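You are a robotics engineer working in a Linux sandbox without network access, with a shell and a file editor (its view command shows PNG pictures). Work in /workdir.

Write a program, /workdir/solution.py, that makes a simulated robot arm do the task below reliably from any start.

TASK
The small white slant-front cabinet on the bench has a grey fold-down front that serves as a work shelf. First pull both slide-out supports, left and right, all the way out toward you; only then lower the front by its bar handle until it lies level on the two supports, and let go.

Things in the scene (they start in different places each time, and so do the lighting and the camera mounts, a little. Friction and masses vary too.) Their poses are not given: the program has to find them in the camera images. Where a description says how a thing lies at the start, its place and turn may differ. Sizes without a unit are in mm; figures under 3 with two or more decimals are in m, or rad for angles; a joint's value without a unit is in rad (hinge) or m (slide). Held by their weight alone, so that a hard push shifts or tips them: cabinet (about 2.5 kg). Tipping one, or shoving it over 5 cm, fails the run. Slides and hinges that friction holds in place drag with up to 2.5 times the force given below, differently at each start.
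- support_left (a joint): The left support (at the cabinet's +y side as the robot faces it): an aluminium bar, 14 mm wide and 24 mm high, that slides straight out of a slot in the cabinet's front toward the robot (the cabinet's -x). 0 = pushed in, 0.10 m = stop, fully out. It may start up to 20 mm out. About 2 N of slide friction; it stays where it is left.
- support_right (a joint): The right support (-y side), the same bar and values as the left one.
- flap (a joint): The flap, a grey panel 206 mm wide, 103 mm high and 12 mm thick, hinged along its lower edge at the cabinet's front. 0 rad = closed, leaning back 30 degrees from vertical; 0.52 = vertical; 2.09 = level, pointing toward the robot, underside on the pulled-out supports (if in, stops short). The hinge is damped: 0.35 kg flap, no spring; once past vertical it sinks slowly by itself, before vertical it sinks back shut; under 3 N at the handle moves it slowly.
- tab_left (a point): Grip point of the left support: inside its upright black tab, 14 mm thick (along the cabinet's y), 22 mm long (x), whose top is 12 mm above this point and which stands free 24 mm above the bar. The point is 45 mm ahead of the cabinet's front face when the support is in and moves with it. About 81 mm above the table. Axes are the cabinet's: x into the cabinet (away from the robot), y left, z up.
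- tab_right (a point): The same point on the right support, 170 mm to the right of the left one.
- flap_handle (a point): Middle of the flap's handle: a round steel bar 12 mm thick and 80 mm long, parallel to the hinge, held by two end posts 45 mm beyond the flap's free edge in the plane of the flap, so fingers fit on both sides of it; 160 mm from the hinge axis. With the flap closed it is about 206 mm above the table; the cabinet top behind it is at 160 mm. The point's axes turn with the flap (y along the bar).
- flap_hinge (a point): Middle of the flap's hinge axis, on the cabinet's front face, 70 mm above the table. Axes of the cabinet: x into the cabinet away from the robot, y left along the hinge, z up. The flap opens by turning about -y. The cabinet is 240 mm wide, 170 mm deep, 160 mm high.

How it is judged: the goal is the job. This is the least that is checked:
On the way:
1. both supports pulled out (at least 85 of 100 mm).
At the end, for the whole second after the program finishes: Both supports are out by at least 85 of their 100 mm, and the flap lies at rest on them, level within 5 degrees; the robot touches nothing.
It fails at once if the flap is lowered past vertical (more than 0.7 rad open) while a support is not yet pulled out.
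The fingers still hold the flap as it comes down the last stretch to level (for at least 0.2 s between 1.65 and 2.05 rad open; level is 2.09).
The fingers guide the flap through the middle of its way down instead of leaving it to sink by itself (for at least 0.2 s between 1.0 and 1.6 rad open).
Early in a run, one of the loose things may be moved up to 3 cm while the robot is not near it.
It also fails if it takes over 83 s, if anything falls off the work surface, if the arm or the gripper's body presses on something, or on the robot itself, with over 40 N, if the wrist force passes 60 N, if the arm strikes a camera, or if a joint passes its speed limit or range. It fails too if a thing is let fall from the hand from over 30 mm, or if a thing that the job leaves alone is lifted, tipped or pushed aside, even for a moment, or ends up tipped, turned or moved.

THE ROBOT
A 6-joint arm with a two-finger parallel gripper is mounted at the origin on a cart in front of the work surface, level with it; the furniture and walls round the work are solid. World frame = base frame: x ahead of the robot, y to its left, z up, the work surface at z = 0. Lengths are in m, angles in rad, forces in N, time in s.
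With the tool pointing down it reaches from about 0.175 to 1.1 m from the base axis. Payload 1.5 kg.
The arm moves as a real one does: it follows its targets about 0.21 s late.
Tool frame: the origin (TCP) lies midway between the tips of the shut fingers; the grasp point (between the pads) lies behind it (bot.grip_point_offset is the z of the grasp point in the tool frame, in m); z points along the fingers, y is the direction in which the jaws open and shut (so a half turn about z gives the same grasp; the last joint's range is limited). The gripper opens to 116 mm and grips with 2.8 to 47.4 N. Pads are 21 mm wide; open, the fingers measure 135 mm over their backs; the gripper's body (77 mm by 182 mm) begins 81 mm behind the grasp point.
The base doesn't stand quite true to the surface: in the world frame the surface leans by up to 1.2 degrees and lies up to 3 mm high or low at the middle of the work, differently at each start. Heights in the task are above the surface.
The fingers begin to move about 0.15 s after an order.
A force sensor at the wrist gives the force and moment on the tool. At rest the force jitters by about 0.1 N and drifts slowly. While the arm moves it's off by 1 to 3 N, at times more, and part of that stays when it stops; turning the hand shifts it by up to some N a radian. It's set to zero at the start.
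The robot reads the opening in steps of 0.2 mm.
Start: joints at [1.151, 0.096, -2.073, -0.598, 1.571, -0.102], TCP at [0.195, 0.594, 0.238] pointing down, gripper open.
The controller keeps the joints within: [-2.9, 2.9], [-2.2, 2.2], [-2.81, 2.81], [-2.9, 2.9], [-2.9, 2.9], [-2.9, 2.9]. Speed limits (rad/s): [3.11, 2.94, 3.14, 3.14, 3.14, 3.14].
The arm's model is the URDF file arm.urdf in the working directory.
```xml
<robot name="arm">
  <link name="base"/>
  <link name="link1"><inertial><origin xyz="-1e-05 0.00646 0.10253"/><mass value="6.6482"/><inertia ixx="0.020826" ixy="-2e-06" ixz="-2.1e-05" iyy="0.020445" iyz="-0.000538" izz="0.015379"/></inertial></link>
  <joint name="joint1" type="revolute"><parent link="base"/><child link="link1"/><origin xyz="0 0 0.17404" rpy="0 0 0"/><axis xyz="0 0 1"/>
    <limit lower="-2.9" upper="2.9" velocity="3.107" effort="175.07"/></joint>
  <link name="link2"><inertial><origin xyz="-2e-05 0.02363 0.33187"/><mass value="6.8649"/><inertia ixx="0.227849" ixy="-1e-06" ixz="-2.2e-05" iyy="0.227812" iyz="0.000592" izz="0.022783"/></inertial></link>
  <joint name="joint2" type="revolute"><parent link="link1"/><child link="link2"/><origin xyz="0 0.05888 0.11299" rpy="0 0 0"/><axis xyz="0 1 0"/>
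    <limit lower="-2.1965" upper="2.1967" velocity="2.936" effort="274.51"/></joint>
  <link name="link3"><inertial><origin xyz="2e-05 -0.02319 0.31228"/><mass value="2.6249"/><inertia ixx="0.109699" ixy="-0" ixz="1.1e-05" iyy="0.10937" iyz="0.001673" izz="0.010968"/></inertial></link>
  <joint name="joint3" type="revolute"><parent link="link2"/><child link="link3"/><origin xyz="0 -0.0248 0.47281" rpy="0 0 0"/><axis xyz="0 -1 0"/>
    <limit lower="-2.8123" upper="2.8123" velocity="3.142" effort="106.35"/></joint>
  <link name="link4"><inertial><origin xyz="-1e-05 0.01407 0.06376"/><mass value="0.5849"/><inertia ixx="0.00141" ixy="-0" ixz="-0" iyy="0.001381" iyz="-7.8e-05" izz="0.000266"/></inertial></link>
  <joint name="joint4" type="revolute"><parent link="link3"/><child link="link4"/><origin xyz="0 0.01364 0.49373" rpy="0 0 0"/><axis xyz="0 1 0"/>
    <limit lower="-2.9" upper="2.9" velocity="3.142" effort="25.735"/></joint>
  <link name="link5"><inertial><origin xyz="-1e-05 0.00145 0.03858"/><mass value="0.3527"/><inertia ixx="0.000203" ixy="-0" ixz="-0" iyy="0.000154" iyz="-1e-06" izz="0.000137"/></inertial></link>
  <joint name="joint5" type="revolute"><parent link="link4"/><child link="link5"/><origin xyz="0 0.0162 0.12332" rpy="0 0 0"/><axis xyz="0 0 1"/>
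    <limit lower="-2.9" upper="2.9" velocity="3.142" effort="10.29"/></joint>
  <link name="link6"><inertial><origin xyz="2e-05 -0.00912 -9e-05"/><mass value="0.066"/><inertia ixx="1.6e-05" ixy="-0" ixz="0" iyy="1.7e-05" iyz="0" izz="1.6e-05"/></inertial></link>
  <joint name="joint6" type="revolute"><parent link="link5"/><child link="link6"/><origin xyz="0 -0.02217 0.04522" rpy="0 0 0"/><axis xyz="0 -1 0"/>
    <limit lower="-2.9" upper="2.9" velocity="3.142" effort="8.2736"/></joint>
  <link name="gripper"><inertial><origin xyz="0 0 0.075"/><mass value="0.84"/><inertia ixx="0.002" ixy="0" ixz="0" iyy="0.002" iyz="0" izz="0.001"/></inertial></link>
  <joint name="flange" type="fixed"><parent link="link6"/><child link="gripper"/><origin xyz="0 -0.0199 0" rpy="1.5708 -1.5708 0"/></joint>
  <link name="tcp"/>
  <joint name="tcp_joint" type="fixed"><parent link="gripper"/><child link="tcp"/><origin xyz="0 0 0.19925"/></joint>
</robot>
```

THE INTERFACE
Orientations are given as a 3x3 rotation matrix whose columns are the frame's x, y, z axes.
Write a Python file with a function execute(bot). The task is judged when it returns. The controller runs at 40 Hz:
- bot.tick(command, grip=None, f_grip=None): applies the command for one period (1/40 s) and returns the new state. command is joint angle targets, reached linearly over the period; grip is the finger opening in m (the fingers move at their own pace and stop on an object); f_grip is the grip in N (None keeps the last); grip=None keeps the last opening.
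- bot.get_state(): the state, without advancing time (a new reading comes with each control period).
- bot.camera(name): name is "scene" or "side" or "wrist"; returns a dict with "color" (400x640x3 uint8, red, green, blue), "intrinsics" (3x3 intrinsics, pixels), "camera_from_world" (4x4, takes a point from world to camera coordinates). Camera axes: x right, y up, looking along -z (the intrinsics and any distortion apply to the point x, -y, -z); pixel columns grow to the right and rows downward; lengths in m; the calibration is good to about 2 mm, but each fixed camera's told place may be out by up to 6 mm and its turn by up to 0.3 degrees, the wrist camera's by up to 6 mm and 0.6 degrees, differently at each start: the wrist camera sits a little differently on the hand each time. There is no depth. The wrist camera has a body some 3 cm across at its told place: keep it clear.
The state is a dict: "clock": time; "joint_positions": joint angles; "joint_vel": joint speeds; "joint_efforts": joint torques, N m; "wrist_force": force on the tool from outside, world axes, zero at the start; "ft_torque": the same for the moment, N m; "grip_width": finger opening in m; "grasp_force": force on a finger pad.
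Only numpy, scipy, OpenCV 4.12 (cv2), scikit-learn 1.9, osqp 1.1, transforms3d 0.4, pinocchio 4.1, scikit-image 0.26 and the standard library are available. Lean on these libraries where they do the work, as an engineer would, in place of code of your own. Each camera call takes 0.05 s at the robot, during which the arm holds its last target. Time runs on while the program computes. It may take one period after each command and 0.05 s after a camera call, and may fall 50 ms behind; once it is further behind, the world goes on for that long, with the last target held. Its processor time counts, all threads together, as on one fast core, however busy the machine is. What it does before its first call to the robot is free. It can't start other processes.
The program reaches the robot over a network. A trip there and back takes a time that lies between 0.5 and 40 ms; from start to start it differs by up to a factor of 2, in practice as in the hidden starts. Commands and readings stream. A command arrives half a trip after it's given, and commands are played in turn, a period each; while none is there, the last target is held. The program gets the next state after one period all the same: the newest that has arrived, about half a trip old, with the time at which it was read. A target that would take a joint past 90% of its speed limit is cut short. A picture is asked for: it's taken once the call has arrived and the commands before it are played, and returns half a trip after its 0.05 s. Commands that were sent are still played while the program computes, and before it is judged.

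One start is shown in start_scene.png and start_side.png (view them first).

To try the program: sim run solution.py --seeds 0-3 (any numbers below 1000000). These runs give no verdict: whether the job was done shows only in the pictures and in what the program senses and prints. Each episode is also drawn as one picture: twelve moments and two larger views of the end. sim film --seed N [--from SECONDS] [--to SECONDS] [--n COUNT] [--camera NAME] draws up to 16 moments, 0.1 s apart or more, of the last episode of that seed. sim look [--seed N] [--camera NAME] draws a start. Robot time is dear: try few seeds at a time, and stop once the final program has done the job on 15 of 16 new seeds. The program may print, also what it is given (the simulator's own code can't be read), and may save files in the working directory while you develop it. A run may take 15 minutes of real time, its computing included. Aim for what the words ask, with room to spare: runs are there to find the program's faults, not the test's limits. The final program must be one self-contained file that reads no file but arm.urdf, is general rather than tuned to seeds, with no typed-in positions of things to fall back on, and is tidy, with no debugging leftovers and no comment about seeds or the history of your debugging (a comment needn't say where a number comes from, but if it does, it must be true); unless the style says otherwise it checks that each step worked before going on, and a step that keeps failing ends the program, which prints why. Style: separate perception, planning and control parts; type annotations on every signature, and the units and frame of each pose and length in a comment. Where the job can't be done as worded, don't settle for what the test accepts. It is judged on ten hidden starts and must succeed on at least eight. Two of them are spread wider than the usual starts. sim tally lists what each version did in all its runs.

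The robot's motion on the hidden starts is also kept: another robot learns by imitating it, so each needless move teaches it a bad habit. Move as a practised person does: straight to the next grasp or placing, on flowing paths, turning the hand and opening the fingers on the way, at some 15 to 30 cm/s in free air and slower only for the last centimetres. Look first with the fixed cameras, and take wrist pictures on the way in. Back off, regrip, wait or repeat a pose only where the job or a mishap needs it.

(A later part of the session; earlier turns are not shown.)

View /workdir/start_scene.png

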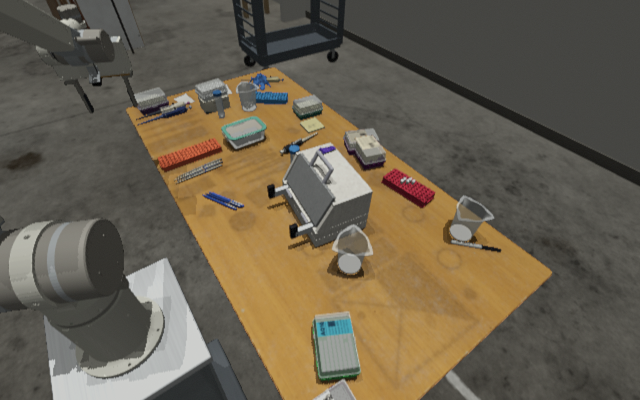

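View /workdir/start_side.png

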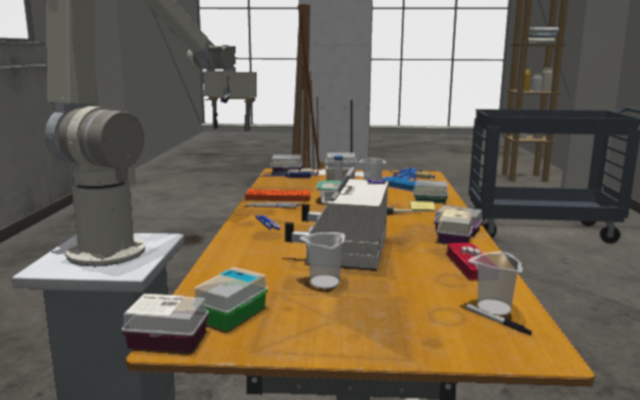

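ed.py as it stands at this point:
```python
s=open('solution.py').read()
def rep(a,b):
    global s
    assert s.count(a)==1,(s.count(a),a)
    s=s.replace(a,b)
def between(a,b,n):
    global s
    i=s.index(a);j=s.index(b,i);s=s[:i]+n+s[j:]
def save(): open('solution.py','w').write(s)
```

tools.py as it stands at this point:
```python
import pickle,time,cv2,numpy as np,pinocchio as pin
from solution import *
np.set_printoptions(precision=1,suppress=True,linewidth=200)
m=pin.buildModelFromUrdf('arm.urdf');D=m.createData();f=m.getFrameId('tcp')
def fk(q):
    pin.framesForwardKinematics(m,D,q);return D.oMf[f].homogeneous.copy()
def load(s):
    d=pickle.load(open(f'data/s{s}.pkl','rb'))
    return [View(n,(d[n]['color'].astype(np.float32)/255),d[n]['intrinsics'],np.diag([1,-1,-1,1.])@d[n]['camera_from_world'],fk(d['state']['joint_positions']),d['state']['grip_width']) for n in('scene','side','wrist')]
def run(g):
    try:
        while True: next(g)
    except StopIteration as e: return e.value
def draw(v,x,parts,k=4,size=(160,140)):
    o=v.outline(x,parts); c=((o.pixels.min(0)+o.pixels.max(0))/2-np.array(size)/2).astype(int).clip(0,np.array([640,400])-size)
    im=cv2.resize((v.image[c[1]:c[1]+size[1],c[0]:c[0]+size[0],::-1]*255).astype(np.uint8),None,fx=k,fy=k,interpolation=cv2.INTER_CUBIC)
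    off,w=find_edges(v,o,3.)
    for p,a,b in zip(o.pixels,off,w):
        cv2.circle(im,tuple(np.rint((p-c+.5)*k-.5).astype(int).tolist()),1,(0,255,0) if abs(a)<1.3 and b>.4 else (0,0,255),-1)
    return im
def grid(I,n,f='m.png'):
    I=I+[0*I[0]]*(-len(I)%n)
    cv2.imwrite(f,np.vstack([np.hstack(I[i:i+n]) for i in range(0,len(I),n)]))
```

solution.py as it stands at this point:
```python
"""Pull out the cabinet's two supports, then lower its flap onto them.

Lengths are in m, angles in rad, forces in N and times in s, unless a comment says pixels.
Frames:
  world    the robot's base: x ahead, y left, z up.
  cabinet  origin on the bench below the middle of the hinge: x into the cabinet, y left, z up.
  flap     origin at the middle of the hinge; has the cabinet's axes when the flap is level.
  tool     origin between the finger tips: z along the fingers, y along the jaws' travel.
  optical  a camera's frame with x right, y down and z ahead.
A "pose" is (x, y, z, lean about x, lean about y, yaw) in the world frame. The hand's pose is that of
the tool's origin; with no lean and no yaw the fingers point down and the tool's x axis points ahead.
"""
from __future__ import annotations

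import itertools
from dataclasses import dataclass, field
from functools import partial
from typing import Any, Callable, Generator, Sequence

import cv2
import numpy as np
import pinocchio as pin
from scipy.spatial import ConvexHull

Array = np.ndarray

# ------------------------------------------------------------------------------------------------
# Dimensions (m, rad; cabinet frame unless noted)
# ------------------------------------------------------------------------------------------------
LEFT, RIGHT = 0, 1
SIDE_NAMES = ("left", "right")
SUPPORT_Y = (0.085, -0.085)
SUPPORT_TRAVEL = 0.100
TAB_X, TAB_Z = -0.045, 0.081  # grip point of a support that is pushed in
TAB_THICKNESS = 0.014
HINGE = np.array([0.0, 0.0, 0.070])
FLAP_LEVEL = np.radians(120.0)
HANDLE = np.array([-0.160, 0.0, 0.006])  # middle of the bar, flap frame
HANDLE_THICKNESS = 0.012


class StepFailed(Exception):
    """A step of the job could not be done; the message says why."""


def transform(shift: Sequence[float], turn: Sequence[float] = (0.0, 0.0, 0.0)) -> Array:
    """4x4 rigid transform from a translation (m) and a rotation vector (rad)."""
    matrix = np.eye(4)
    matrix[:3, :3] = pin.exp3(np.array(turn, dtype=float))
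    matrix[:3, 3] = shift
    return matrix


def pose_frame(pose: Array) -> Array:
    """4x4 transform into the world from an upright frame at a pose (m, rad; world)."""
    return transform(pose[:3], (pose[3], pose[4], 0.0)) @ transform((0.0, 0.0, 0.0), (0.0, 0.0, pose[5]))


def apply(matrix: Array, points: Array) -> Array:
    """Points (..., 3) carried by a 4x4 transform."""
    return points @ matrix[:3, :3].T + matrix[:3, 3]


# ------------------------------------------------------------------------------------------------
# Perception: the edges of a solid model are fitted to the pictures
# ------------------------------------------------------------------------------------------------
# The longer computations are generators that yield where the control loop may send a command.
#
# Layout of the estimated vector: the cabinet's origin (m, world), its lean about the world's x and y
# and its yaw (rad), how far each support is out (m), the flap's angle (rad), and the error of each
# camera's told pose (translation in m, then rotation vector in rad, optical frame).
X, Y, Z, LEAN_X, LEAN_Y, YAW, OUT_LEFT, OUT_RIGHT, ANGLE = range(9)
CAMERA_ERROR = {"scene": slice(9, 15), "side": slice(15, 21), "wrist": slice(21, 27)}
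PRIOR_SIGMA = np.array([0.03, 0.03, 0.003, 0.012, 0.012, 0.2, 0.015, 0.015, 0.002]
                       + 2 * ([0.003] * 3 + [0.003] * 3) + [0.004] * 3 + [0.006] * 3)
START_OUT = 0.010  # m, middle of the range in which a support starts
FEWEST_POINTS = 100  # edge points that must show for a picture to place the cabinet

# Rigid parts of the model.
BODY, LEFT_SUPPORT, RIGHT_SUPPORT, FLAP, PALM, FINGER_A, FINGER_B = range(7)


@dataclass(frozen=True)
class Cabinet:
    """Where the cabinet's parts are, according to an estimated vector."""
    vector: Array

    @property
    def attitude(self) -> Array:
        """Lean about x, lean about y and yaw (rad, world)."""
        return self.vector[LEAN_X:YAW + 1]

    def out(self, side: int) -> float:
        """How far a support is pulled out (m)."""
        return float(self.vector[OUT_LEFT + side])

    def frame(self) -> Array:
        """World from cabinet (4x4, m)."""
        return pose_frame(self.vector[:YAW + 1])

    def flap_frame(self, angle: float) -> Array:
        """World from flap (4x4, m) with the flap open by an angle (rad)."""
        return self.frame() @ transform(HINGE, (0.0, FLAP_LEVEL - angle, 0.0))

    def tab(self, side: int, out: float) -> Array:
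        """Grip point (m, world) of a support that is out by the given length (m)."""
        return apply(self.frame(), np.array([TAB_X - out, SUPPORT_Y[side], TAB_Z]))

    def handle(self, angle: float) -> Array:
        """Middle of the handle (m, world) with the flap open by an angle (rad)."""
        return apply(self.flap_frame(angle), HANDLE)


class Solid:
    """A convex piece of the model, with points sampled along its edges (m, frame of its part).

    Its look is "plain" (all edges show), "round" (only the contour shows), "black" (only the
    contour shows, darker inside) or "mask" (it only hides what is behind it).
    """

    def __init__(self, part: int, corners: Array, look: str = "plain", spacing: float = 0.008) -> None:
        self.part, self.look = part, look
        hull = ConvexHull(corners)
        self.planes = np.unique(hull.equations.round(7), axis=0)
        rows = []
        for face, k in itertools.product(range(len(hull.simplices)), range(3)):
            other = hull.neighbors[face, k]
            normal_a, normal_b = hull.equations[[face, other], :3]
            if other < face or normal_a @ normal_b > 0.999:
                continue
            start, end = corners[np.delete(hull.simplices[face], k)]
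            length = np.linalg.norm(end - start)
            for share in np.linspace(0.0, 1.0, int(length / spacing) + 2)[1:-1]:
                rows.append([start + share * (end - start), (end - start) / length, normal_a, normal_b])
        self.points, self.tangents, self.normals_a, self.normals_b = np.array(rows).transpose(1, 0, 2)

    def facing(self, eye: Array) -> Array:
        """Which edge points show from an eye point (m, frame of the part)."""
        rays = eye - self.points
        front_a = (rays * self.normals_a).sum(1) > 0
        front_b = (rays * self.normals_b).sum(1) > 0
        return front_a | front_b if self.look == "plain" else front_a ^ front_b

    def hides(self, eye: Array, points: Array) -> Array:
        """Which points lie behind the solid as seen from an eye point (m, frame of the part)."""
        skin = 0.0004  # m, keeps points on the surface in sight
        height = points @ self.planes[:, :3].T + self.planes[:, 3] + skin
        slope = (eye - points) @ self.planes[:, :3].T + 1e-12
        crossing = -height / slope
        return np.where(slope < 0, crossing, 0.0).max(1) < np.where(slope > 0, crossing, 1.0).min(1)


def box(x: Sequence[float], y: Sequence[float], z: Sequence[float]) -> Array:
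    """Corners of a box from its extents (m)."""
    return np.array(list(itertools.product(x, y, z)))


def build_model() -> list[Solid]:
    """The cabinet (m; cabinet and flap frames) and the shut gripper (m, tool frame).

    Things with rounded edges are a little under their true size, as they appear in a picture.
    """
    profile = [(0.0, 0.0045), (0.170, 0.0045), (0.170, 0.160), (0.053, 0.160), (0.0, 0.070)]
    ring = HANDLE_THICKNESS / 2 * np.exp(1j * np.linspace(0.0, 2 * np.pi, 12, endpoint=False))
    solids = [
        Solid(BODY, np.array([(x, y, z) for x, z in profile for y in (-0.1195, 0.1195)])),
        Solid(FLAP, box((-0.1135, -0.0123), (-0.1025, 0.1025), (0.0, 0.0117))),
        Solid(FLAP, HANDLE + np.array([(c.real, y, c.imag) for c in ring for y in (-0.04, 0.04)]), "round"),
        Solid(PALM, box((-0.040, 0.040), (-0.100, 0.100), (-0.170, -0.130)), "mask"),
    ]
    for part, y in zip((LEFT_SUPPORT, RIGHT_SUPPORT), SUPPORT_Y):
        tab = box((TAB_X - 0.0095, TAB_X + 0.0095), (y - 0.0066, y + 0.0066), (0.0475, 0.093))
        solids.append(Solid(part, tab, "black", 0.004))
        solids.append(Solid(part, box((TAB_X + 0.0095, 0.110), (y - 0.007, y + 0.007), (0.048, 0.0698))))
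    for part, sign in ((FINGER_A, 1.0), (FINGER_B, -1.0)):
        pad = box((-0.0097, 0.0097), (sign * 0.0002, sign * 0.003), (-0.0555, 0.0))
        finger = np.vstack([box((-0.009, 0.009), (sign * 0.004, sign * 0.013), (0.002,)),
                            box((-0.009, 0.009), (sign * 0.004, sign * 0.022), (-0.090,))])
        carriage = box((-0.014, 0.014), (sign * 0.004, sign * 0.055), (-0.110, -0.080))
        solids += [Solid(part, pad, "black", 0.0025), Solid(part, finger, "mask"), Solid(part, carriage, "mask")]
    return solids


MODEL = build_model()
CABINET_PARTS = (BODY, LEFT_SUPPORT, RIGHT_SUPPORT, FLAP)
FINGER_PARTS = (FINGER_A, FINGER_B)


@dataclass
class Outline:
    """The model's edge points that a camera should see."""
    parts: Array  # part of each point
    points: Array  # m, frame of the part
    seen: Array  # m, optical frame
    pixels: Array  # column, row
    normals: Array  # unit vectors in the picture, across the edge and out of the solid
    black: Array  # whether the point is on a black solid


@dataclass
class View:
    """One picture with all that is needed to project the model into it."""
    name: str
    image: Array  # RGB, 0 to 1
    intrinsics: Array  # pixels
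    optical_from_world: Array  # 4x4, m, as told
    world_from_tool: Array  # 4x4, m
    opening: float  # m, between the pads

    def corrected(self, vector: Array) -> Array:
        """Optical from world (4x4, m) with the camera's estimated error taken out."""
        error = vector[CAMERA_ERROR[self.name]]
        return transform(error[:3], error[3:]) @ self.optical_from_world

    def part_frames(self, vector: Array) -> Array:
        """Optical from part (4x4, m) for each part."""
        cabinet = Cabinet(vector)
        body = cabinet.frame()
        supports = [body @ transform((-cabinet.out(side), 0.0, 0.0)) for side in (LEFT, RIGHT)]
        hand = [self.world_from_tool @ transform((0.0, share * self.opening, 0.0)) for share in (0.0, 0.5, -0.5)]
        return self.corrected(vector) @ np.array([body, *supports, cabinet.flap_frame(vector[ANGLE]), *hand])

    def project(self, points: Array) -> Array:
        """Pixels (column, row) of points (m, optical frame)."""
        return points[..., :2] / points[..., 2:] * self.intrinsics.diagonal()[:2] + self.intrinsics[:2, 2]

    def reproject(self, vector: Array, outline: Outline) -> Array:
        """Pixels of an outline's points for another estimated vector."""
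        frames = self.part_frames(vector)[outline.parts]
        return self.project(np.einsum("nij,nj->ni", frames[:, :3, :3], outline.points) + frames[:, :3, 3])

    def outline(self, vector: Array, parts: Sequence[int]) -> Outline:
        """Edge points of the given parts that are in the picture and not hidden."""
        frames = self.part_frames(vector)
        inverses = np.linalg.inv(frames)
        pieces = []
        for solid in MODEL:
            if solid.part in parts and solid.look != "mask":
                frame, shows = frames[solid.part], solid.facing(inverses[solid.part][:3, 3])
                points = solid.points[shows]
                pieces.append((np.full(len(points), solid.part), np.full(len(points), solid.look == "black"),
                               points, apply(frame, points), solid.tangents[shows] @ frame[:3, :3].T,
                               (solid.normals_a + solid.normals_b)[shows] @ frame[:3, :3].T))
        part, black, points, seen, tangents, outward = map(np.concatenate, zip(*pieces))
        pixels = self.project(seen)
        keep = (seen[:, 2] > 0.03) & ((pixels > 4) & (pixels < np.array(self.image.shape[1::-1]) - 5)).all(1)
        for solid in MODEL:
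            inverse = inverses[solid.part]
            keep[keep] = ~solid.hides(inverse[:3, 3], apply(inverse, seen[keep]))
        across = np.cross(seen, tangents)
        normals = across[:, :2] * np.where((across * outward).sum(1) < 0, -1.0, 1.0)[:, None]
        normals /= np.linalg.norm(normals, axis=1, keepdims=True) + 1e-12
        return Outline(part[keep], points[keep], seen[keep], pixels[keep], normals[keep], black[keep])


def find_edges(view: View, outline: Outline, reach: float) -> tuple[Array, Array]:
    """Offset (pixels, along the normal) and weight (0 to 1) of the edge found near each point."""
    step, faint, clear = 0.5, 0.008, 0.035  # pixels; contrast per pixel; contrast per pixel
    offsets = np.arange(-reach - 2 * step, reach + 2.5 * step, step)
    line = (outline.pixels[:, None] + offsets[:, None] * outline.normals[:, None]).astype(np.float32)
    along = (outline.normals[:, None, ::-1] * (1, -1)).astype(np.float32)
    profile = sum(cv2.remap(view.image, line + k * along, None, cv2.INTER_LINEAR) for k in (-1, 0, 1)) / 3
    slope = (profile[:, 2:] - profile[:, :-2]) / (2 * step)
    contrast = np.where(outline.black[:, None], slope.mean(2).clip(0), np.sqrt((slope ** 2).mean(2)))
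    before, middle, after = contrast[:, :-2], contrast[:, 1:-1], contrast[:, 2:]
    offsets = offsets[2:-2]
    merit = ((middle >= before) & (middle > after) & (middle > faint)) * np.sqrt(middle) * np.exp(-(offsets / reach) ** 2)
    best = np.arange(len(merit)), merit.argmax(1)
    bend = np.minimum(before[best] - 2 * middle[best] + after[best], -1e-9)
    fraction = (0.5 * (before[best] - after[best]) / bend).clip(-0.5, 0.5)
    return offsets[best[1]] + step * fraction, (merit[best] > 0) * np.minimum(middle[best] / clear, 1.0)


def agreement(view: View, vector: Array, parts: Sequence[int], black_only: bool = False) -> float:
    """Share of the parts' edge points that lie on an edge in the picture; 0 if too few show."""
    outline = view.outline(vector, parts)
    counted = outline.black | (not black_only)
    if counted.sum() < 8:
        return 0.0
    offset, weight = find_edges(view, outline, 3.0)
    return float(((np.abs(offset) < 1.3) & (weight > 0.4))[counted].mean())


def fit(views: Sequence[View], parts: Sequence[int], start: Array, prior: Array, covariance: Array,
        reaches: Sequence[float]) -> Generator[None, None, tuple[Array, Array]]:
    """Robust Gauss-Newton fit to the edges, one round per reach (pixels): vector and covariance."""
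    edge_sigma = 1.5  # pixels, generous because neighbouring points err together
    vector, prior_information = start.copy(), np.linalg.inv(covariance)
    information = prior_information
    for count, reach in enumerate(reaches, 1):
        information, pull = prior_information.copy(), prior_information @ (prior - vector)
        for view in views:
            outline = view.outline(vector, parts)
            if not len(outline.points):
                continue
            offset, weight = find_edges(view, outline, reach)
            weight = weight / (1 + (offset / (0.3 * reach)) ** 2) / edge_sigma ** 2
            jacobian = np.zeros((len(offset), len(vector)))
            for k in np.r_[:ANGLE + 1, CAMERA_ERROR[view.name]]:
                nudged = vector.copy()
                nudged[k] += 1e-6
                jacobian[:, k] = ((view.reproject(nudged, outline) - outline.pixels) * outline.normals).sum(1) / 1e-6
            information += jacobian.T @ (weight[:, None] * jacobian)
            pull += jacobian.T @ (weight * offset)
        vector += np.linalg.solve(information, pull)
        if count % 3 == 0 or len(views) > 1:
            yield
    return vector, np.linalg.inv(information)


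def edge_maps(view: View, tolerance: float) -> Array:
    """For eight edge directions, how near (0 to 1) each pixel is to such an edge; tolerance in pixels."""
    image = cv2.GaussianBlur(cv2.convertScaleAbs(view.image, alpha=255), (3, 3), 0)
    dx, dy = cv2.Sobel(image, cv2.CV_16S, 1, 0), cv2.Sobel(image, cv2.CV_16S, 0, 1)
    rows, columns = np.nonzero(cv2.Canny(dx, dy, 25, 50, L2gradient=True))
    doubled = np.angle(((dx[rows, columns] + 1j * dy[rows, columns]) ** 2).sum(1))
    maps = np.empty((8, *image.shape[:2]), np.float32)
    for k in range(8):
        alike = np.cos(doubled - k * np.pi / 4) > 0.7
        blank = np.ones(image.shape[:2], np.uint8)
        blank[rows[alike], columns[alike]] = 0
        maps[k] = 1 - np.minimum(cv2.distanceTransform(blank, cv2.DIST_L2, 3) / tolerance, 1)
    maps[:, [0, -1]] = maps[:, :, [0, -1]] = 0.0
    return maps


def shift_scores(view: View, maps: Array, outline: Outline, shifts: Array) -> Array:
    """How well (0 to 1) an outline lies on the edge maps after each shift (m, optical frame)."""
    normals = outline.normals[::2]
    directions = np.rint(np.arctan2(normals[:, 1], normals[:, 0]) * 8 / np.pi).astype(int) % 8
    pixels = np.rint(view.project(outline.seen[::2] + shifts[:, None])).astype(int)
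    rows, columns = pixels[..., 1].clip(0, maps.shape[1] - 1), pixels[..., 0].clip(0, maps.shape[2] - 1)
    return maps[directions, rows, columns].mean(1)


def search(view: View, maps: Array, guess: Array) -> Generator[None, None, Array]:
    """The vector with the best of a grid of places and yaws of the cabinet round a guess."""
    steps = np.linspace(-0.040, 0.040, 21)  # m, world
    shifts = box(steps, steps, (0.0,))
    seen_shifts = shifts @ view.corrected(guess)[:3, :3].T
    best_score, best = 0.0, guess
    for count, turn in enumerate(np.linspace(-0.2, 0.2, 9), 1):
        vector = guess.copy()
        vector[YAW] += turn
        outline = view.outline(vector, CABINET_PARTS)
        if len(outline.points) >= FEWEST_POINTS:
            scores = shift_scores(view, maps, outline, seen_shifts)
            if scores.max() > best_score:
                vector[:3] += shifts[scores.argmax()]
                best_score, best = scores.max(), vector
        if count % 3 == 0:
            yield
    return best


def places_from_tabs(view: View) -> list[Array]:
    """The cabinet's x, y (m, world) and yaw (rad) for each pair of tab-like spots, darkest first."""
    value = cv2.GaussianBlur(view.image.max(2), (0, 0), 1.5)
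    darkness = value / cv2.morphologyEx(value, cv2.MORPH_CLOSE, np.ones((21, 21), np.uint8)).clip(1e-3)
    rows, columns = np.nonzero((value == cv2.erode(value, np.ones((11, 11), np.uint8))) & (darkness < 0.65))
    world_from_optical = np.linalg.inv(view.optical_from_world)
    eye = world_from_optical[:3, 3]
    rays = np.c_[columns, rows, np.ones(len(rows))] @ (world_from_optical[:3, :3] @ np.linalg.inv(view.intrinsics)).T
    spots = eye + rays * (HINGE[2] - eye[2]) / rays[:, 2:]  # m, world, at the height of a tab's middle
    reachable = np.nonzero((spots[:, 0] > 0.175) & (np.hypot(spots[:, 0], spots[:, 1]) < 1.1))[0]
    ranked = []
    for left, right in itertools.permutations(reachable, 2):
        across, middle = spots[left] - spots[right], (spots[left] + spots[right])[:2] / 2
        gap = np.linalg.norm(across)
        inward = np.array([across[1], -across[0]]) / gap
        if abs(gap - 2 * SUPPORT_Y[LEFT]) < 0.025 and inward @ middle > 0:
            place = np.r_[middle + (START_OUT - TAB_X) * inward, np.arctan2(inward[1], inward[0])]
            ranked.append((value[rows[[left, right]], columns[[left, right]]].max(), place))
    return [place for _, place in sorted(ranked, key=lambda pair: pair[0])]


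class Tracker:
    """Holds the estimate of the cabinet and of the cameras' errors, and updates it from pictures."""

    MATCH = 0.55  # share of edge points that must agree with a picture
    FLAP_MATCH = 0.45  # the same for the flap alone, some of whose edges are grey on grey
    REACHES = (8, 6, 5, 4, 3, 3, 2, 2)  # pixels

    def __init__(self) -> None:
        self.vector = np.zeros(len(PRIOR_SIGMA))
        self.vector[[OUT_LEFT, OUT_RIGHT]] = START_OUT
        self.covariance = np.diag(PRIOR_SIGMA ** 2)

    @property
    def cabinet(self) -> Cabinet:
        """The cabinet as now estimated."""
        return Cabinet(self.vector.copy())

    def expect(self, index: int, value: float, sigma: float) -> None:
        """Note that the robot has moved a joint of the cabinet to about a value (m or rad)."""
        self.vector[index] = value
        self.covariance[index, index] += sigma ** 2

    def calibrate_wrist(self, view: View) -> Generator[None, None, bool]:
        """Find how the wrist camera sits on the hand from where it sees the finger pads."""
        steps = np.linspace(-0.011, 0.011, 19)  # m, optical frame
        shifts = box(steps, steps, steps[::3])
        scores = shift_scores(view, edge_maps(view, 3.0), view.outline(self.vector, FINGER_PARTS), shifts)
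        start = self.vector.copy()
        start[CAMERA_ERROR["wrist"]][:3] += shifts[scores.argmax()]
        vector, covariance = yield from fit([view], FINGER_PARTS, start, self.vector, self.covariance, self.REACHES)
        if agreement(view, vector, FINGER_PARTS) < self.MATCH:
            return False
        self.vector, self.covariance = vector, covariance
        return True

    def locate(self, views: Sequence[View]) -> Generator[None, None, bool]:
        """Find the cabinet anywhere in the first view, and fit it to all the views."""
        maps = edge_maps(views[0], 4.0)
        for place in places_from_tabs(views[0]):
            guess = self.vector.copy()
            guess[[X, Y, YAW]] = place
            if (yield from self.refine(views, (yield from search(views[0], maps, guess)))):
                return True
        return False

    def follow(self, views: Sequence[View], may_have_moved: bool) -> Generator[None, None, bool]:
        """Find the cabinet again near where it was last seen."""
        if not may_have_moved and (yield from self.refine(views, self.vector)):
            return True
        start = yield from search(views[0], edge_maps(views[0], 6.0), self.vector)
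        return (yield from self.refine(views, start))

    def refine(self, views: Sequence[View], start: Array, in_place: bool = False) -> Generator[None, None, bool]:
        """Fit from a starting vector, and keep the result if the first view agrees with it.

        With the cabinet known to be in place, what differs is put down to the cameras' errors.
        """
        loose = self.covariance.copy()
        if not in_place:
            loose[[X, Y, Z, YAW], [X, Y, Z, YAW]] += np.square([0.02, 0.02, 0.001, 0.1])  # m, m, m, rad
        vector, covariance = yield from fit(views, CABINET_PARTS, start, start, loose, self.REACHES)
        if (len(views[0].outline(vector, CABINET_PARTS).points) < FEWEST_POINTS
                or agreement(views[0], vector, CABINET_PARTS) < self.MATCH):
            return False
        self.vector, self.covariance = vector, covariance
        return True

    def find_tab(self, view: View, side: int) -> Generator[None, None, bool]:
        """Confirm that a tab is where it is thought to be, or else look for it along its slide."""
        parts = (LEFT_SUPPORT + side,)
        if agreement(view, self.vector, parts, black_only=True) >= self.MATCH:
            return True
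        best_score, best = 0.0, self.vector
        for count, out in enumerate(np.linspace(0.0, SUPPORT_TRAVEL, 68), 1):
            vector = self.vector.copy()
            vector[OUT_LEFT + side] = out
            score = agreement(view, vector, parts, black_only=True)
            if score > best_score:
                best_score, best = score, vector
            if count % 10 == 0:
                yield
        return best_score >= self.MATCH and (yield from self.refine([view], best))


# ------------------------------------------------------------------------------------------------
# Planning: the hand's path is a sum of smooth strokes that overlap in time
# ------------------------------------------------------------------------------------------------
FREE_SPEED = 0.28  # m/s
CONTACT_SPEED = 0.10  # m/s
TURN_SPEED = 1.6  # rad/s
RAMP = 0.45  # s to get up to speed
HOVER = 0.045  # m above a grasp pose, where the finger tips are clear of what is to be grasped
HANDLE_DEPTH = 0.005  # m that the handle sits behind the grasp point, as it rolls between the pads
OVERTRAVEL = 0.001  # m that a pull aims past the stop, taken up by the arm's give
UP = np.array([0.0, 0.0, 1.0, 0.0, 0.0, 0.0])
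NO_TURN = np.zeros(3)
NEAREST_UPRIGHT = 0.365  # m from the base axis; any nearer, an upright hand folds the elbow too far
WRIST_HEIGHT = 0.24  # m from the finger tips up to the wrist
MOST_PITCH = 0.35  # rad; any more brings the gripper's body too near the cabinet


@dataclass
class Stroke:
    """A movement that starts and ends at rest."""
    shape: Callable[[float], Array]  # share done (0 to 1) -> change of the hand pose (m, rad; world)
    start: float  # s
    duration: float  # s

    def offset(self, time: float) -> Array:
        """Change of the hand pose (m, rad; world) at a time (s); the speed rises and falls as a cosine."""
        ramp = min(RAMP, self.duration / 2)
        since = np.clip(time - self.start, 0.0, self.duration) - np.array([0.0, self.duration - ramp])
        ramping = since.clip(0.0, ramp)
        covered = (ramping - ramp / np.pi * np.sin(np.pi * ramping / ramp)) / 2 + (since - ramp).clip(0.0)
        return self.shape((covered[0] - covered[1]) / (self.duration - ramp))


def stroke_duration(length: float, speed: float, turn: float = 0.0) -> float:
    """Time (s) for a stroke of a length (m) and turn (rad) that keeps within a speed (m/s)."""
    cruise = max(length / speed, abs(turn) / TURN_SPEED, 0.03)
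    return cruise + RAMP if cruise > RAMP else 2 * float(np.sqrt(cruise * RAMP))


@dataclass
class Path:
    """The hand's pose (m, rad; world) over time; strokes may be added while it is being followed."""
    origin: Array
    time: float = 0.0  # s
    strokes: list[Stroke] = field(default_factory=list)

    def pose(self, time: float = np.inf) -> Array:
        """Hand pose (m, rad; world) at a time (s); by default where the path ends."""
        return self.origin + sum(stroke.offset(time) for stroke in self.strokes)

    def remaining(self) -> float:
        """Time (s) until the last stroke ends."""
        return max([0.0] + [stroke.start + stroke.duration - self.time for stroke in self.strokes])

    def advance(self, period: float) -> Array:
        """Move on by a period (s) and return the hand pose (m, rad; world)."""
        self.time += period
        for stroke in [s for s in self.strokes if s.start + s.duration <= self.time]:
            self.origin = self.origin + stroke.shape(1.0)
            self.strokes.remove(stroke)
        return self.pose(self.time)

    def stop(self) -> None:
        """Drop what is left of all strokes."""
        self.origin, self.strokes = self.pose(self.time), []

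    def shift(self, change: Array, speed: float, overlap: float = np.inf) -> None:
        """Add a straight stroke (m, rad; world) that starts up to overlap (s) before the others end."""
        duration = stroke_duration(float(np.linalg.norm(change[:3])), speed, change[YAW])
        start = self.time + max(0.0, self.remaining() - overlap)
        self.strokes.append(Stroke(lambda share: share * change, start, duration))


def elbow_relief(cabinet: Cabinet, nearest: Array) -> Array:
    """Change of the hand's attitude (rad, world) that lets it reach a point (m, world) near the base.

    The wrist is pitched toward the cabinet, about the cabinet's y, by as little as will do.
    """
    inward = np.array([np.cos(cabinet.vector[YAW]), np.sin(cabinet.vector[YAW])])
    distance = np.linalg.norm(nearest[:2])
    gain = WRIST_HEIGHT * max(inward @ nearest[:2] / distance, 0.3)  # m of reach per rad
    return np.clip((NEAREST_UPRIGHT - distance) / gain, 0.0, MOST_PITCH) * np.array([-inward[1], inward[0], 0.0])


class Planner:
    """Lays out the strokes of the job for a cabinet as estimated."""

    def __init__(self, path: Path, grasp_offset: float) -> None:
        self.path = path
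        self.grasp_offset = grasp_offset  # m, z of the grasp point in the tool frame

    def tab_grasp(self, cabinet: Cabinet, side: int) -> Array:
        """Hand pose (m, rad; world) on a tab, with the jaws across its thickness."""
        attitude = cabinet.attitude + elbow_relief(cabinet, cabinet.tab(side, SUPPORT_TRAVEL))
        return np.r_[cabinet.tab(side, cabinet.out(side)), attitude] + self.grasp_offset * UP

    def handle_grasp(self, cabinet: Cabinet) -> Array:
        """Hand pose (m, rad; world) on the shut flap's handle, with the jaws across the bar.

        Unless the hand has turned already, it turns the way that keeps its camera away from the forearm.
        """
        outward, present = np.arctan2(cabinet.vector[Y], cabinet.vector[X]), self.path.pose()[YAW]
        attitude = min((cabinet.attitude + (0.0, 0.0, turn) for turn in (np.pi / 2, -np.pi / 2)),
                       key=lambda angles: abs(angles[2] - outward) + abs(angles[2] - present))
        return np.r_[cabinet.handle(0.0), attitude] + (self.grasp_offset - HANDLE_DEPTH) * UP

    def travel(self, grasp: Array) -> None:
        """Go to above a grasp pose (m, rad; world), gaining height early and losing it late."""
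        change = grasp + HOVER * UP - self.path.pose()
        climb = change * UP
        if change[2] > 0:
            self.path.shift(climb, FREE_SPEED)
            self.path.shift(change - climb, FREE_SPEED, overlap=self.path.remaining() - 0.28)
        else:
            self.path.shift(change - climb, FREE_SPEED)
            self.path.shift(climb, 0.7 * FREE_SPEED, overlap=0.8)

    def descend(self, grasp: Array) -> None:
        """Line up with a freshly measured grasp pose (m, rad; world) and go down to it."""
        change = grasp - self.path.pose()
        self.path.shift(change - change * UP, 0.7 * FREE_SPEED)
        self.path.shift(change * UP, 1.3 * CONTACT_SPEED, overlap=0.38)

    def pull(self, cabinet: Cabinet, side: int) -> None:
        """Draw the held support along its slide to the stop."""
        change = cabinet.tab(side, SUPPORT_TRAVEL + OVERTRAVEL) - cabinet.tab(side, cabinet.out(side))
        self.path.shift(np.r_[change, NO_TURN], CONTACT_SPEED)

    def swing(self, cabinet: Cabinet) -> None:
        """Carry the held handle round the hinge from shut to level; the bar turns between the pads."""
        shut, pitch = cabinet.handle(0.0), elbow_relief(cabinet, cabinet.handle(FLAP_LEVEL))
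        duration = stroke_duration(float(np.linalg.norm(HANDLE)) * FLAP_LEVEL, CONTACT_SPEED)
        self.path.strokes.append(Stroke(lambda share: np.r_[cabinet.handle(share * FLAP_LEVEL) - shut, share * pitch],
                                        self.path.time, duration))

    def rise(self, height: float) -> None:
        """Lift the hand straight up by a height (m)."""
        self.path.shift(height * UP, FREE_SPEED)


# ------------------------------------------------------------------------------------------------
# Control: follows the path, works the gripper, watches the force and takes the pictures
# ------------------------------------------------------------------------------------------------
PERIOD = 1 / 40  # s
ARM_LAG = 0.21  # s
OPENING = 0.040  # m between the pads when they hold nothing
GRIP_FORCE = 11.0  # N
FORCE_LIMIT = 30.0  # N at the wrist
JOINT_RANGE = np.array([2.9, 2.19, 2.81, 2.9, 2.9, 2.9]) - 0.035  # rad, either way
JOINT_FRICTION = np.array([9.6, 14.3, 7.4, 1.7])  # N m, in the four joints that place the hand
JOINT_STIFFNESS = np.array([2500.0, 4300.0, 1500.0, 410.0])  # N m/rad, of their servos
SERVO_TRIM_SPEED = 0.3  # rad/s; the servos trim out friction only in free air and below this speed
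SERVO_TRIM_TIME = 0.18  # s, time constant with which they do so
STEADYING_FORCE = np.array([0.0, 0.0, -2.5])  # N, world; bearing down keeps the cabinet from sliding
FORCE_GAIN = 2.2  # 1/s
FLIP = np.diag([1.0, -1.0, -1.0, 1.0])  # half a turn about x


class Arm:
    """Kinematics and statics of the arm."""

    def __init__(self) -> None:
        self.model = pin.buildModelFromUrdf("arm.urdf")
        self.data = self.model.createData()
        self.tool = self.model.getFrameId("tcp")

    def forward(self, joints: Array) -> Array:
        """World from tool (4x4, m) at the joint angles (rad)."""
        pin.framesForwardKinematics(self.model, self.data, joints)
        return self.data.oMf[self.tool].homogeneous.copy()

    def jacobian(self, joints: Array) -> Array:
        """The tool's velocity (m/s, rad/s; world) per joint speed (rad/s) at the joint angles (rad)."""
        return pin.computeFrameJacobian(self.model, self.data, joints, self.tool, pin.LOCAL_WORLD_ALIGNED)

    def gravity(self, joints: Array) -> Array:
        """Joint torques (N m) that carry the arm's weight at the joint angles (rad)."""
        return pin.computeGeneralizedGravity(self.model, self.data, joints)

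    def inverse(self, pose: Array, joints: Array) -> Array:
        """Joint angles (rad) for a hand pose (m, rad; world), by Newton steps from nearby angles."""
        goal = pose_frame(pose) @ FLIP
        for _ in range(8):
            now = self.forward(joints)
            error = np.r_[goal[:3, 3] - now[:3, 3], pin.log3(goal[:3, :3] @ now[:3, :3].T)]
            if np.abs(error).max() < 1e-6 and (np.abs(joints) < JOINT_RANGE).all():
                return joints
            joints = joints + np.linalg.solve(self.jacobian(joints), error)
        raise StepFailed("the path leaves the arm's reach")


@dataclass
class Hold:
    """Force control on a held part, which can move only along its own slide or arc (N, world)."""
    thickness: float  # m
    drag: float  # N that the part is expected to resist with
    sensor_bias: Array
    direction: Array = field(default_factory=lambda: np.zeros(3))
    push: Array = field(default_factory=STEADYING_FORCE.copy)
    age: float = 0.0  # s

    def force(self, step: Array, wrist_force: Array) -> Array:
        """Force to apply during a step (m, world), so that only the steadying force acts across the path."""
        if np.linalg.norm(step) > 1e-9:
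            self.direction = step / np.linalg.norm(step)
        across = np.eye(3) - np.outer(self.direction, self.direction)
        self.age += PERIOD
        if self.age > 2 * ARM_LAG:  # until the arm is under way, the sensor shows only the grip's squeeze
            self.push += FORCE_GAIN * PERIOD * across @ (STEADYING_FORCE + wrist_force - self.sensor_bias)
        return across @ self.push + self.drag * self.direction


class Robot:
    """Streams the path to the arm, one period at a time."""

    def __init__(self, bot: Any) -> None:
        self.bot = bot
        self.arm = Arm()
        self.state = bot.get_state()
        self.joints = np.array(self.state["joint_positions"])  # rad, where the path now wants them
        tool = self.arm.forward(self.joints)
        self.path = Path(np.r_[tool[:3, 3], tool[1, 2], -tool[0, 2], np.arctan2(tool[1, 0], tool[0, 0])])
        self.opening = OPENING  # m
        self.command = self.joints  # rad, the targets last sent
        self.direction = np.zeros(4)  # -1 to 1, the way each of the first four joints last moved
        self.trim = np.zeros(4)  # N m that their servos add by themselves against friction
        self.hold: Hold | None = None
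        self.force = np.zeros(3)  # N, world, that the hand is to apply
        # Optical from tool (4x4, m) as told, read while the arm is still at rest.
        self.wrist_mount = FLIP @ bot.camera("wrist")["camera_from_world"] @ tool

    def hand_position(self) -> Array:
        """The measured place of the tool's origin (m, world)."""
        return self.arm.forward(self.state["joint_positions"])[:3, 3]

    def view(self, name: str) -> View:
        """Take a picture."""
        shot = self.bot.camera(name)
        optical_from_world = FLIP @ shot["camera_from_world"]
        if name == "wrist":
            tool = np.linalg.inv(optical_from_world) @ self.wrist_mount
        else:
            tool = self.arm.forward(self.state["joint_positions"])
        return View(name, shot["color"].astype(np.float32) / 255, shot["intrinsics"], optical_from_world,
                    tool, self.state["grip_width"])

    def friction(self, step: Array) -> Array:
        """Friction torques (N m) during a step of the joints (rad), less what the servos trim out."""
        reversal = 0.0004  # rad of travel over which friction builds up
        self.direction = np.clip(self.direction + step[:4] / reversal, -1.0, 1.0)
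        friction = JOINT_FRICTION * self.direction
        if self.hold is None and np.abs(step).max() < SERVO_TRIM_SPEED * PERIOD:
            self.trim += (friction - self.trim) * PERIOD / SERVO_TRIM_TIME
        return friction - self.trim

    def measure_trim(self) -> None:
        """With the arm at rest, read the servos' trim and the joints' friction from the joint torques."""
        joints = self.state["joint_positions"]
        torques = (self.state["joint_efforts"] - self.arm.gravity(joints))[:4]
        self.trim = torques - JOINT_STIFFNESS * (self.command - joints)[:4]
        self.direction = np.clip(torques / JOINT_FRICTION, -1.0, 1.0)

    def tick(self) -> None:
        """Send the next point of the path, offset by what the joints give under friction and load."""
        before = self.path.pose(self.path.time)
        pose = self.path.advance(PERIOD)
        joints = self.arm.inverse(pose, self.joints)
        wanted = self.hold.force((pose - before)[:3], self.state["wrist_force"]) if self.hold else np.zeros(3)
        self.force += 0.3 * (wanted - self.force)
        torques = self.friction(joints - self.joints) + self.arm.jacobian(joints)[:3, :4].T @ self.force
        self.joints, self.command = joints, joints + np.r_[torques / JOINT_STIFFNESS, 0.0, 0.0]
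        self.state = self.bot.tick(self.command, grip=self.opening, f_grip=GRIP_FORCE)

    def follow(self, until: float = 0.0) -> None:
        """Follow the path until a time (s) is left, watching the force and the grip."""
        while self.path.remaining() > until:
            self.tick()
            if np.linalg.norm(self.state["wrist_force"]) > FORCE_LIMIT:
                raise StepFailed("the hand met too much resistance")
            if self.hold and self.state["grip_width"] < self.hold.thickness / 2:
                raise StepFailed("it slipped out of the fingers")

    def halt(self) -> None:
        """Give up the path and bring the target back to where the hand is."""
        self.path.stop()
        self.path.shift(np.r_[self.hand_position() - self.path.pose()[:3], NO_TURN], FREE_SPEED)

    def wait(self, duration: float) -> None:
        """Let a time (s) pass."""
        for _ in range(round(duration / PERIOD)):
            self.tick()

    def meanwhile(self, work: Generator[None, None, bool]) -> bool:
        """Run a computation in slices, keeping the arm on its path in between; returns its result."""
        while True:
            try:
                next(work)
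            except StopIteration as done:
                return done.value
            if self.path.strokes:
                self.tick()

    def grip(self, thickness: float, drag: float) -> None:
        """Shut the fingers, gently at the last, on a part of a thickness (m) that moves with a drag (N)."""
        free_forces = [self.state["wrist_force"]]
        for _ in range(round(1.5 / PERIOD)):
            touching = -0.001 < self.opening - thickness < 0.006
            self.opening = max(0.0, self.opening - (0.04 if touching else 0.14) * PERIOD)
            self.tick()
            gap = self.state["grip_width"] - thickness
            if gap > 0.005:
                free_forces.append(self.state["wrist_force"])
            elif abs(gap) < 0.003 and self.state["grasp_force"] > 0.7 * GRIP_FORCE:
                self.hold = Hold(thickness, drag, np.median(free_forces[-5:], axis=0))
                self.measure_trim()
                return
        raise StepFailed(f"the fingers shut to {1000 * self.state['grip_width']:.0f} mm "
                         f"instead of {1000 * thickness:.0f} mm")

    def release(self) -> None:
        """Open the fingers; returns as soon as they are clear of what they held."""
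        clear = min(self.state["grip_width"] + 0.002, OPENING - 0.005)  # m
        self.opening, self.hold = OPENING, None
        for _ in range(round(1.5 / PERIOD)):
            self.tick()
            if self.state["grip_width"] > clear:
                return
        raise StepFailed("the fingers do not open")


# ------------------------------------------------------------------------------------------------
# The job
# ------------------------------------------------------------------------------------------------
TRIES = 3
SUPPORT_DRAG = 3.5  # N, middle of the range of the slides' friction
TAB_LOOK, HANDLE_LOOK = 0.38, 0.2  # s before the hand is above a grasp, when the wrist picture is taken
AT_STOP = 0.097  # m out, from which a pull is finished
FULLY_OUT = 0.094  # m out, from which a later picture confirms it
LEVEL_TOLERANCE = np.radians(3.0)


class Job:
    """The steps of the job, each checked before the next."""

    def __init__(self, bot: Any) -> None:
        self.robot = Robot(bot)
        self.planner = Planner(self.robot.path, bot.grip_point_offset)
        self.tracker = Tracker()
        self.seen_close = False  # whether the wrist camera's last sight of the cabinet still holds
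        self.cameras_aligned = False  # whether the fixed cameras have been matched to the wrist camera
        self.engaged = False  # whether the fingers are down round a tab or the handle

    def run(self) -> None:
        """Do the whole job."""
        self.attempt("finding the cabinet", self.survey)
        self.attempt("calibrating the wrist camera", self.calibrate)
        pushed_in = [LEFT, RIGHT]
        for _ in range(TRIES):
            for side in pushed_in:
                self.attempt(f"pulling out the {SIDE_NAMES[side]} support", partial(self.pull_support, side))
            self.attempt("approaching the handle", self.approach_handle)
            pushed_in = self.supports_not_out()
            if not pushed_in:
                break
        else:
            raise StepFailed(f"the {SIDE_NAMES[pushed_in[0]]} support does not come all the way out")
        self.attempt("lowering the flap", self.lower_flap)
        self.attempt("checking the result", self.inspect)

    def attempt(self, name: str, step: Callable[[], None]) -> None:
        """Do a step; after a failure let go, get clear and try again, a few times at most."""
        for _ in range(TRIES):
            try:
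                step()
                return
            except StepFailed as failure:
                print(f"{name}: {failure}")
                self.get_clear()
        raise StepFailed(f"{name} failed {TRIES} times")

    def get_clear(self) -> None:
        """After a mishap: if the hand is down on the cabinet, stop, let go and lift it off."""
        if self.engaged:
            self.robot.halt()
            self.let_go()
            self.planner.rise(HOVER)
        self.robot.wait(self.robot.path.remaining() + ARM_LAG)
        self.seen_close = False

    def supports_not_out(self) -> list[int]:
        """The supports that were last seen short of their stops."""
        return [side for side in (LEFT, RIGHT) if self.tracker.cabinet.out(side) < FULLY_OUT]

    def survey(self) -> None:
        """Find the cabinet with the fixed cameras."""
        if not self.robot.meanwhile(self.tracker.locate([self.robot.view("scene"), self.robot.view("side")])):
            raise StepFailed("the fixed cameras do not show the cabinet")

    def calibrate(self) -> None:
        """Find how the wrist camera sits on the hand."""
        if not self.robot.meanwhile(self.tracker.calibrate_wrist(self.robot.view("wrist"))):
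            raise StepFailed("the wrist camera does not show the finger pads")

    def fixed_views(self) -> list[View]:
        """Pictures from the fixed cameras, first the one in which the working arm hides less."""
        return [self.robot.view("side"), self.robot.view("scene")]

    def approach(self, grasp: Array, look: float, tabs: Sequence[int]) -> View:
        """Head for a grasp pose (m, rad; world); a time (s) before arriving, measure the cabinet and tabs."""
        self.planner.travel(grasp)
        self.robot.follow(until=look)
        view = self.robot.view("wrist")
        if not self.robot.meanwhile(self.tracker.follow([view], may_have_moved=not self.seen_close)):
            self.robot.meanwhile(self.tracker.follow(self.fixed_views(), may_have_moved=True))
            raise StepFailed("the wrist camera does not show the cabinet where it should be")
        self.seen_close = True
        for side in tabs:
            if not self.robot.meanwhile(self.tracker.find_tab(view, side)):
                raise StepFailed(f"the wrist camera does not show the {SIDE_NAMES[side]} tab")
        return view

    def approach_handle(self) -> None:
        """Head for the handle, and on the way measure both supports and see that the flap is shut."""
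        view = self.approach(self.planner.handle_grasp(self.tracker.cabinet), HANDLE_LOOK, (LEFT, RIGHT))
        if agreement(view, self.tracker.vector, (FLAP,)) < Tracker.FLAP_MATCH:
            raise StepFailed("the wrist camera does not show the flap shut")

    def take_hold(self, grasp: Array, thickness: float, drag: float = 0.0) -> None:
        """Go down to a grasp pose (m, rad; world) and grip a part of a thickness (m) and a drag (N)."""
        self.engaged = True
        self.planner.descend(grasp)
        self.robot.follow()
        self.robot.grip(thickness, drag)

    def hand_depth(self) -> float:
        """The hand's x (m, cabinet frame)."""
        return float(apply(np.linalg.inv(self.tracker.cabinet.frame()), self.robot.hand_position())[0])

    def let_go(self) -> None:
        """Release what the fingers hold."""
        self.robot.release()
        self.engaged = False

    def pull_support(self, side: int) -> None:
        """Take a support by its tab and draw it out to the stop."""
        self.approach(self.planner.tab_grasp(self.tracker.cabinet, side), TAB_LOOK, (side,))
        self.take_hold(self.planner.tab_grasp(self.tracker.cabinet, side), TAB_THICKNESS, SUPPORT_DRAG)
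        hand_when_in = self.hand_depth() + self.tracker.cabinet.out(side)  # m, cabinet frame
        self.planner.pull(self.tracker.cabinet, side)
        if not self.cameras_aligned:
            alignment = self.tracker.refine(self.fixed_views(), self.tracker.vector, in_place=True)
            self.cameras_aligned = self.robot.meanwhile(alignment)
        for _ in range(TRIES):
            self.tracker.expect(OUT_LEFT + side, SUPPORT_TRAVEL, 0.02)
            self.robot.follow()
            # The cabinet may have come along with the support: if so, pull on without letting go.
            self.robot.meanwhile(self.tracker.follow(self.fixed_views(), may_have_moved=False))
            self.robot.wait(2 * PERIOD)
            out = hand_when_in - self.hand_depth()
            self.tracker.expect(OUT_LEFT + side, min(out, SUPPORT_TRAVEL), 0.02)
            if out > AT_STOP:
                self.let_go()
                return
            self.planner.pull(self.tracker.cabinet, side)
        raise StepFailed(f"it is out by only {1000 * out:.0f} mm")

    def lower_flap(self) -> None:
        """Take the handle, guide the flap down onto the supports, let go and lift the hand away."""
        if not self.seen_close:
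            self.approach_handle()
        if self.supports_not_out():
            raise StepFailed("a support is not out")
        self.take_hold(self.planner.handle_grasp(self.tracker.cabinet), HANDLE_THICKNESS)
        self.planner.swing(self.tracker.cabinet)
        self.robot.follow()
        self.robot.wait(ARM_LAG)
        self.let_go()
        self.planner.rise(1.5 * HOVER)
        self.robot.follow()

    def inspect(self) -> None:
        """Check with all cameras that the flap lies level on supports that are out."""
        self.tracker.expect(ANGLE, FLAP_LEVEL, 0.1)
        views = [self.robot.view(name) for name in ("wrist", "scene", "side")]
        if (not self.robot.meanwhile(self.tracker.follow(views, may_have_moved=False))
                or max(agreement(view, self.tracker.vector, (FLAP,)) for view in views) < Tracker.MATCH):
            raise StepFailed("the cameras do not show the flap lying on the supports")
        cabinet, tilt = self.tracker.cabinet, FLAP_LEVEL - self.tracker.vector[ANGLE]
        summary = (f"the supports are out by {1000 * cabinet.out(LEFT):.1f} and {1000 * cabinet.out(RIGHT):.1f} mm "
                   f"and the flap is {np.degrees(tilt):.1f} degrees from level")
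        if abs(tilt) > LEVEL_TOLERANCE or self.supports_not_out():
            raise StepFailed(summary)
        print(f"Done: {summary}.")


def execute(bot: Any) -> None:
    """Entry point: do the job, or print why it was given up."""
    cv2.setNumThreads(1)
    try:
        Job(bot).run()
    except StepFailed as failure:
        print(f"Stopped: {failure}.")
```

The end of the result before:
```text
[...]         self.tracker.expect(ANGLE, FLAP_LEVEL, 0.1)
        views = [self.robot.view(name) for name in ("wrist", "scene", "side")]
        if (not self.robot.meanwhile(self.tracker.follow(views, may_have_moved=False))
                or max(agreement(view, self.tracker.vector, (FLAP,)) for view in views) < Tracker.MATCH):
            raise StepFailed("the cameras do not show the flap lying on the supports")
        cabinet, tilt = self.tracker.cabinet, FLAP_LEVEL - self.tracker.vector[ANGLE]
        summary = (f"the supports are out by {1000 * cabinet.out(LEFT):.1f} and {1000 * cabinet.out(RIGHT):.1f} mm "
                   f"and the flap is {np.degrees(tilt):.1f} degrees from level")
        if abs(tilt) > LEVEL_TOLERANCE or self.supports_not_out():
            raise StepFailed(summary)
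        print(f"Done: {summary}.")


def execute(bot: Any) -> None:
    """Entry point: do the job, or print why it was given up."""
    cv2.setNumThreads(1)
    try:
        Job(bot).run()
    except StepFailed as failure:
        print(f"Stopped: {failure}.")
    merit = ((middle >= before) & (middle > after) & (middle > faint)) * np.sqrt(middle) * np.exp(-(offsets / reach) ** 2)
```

```bash
cd /workdir; python - <<'E'
from ed import *
rep('''        """Lift the hand straight up by a height (m)."""
        self.path.shift(height * UP, FREE_SPEED)''','''        """Draw the hand up along its fingers by a height (m)."""
        self.path.shift(np.r_[height * pose_frame(self.path.pose())[:3, 2], NO_TURN], FREE_SPEED)''')
rep("    merit = ((middle >= before) & (middle > after) & (middle > faint)) *","    peaks = (middle >= before) & (middle > after) & (middle > faint)\n    merit = peaks *")
rep("        self.tracker.expect(ANGLE,","        self.robot.wait(ARM_LAG)\n        self.tracker.expect(ANGLE,")
save()
E
cat > t11.py <<'E'
from tools import *
for s in range(12):
    V=load(s);M=edge_maps(V[0],4.);R=[]
    for p in places_from_tabs(V[0])[:14]:
        T=Tracker();T.MATCH=0;g=T.vector.copy();g[[0,1,5]]=p
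        R.append(round(agreement(V[0],T.vector,CABINET_PARTS),2) if run(T.refine(V[:2],run(search(V[0],M,g)))) else 0)
    print(s,R)
E
OMP_NUM_THREADS=1 python t11.py
```

```text
0 [0.95, 0.23, 0.37, 0, 0.47, 0.42, 0.45, 0, 0.42, 0.45, 0.44, 0.45, 0.46, 0.95]
1 [0.87, 0.39, 0.43, 0.57, 0.24, 0.54, 0.53, 0, 0.31, 0.33, 0, 0, 0, 0.67]
2 [0.84, 0.36, 0.34, 0, 0, 0.42, 0.12, 0.45, 0.35, 0.3, 0.48, 0.34, 0.34, 0.32]
3 [0.88, 0.45, 0.39, 0.36, 0.89, 0.28, 0.45, 0.35, 0.81, 0.6, 0.38, 0.3, 0.33, 0.31]
4 [0.94, 0.19, 0.27, 0, 0.36, 0.33, 0, 0.39, 0.34, 0.32, 0.3, 0.24, 0.26, 0.33]
5 [0.94, 0.33, 0.31, 0.28, 0.39, 0.41, 0.23, 0.36, 0.43, 0.4, 0.38, 0.33, 0.37, 0.32]
6 [0.83, 0.3, 0, 0.35]
7 [0.96, 0, 0.3, 0.42, 0.41, 0.96, 0.31, 0.31, 0.28, 0.33, 0.26, 0.3, 0.96, 0.39]
8 [0.97, 0.42, 0, 0.37, 0.35, 0.35, 0.97, 0.33, 0.33, 0.31, 0.34]
9 [0.88, 0.28, 0.27, 0.21, 0.36, 0.39, 0.37, 0, 0.36, 0.34, 0.52, 0.41, 0.36, 0.32]
10 [0.94, 0.28, 0.31, 0.25, 0.47, 0.4, 0.2, 0.35]
11 [0.92, 0.37, 0.35, 0.36, 0.29, 0, 0.37, 0.33, 0.3, 0.32, 0.37, 0.25, 0.26, 0.29]
```

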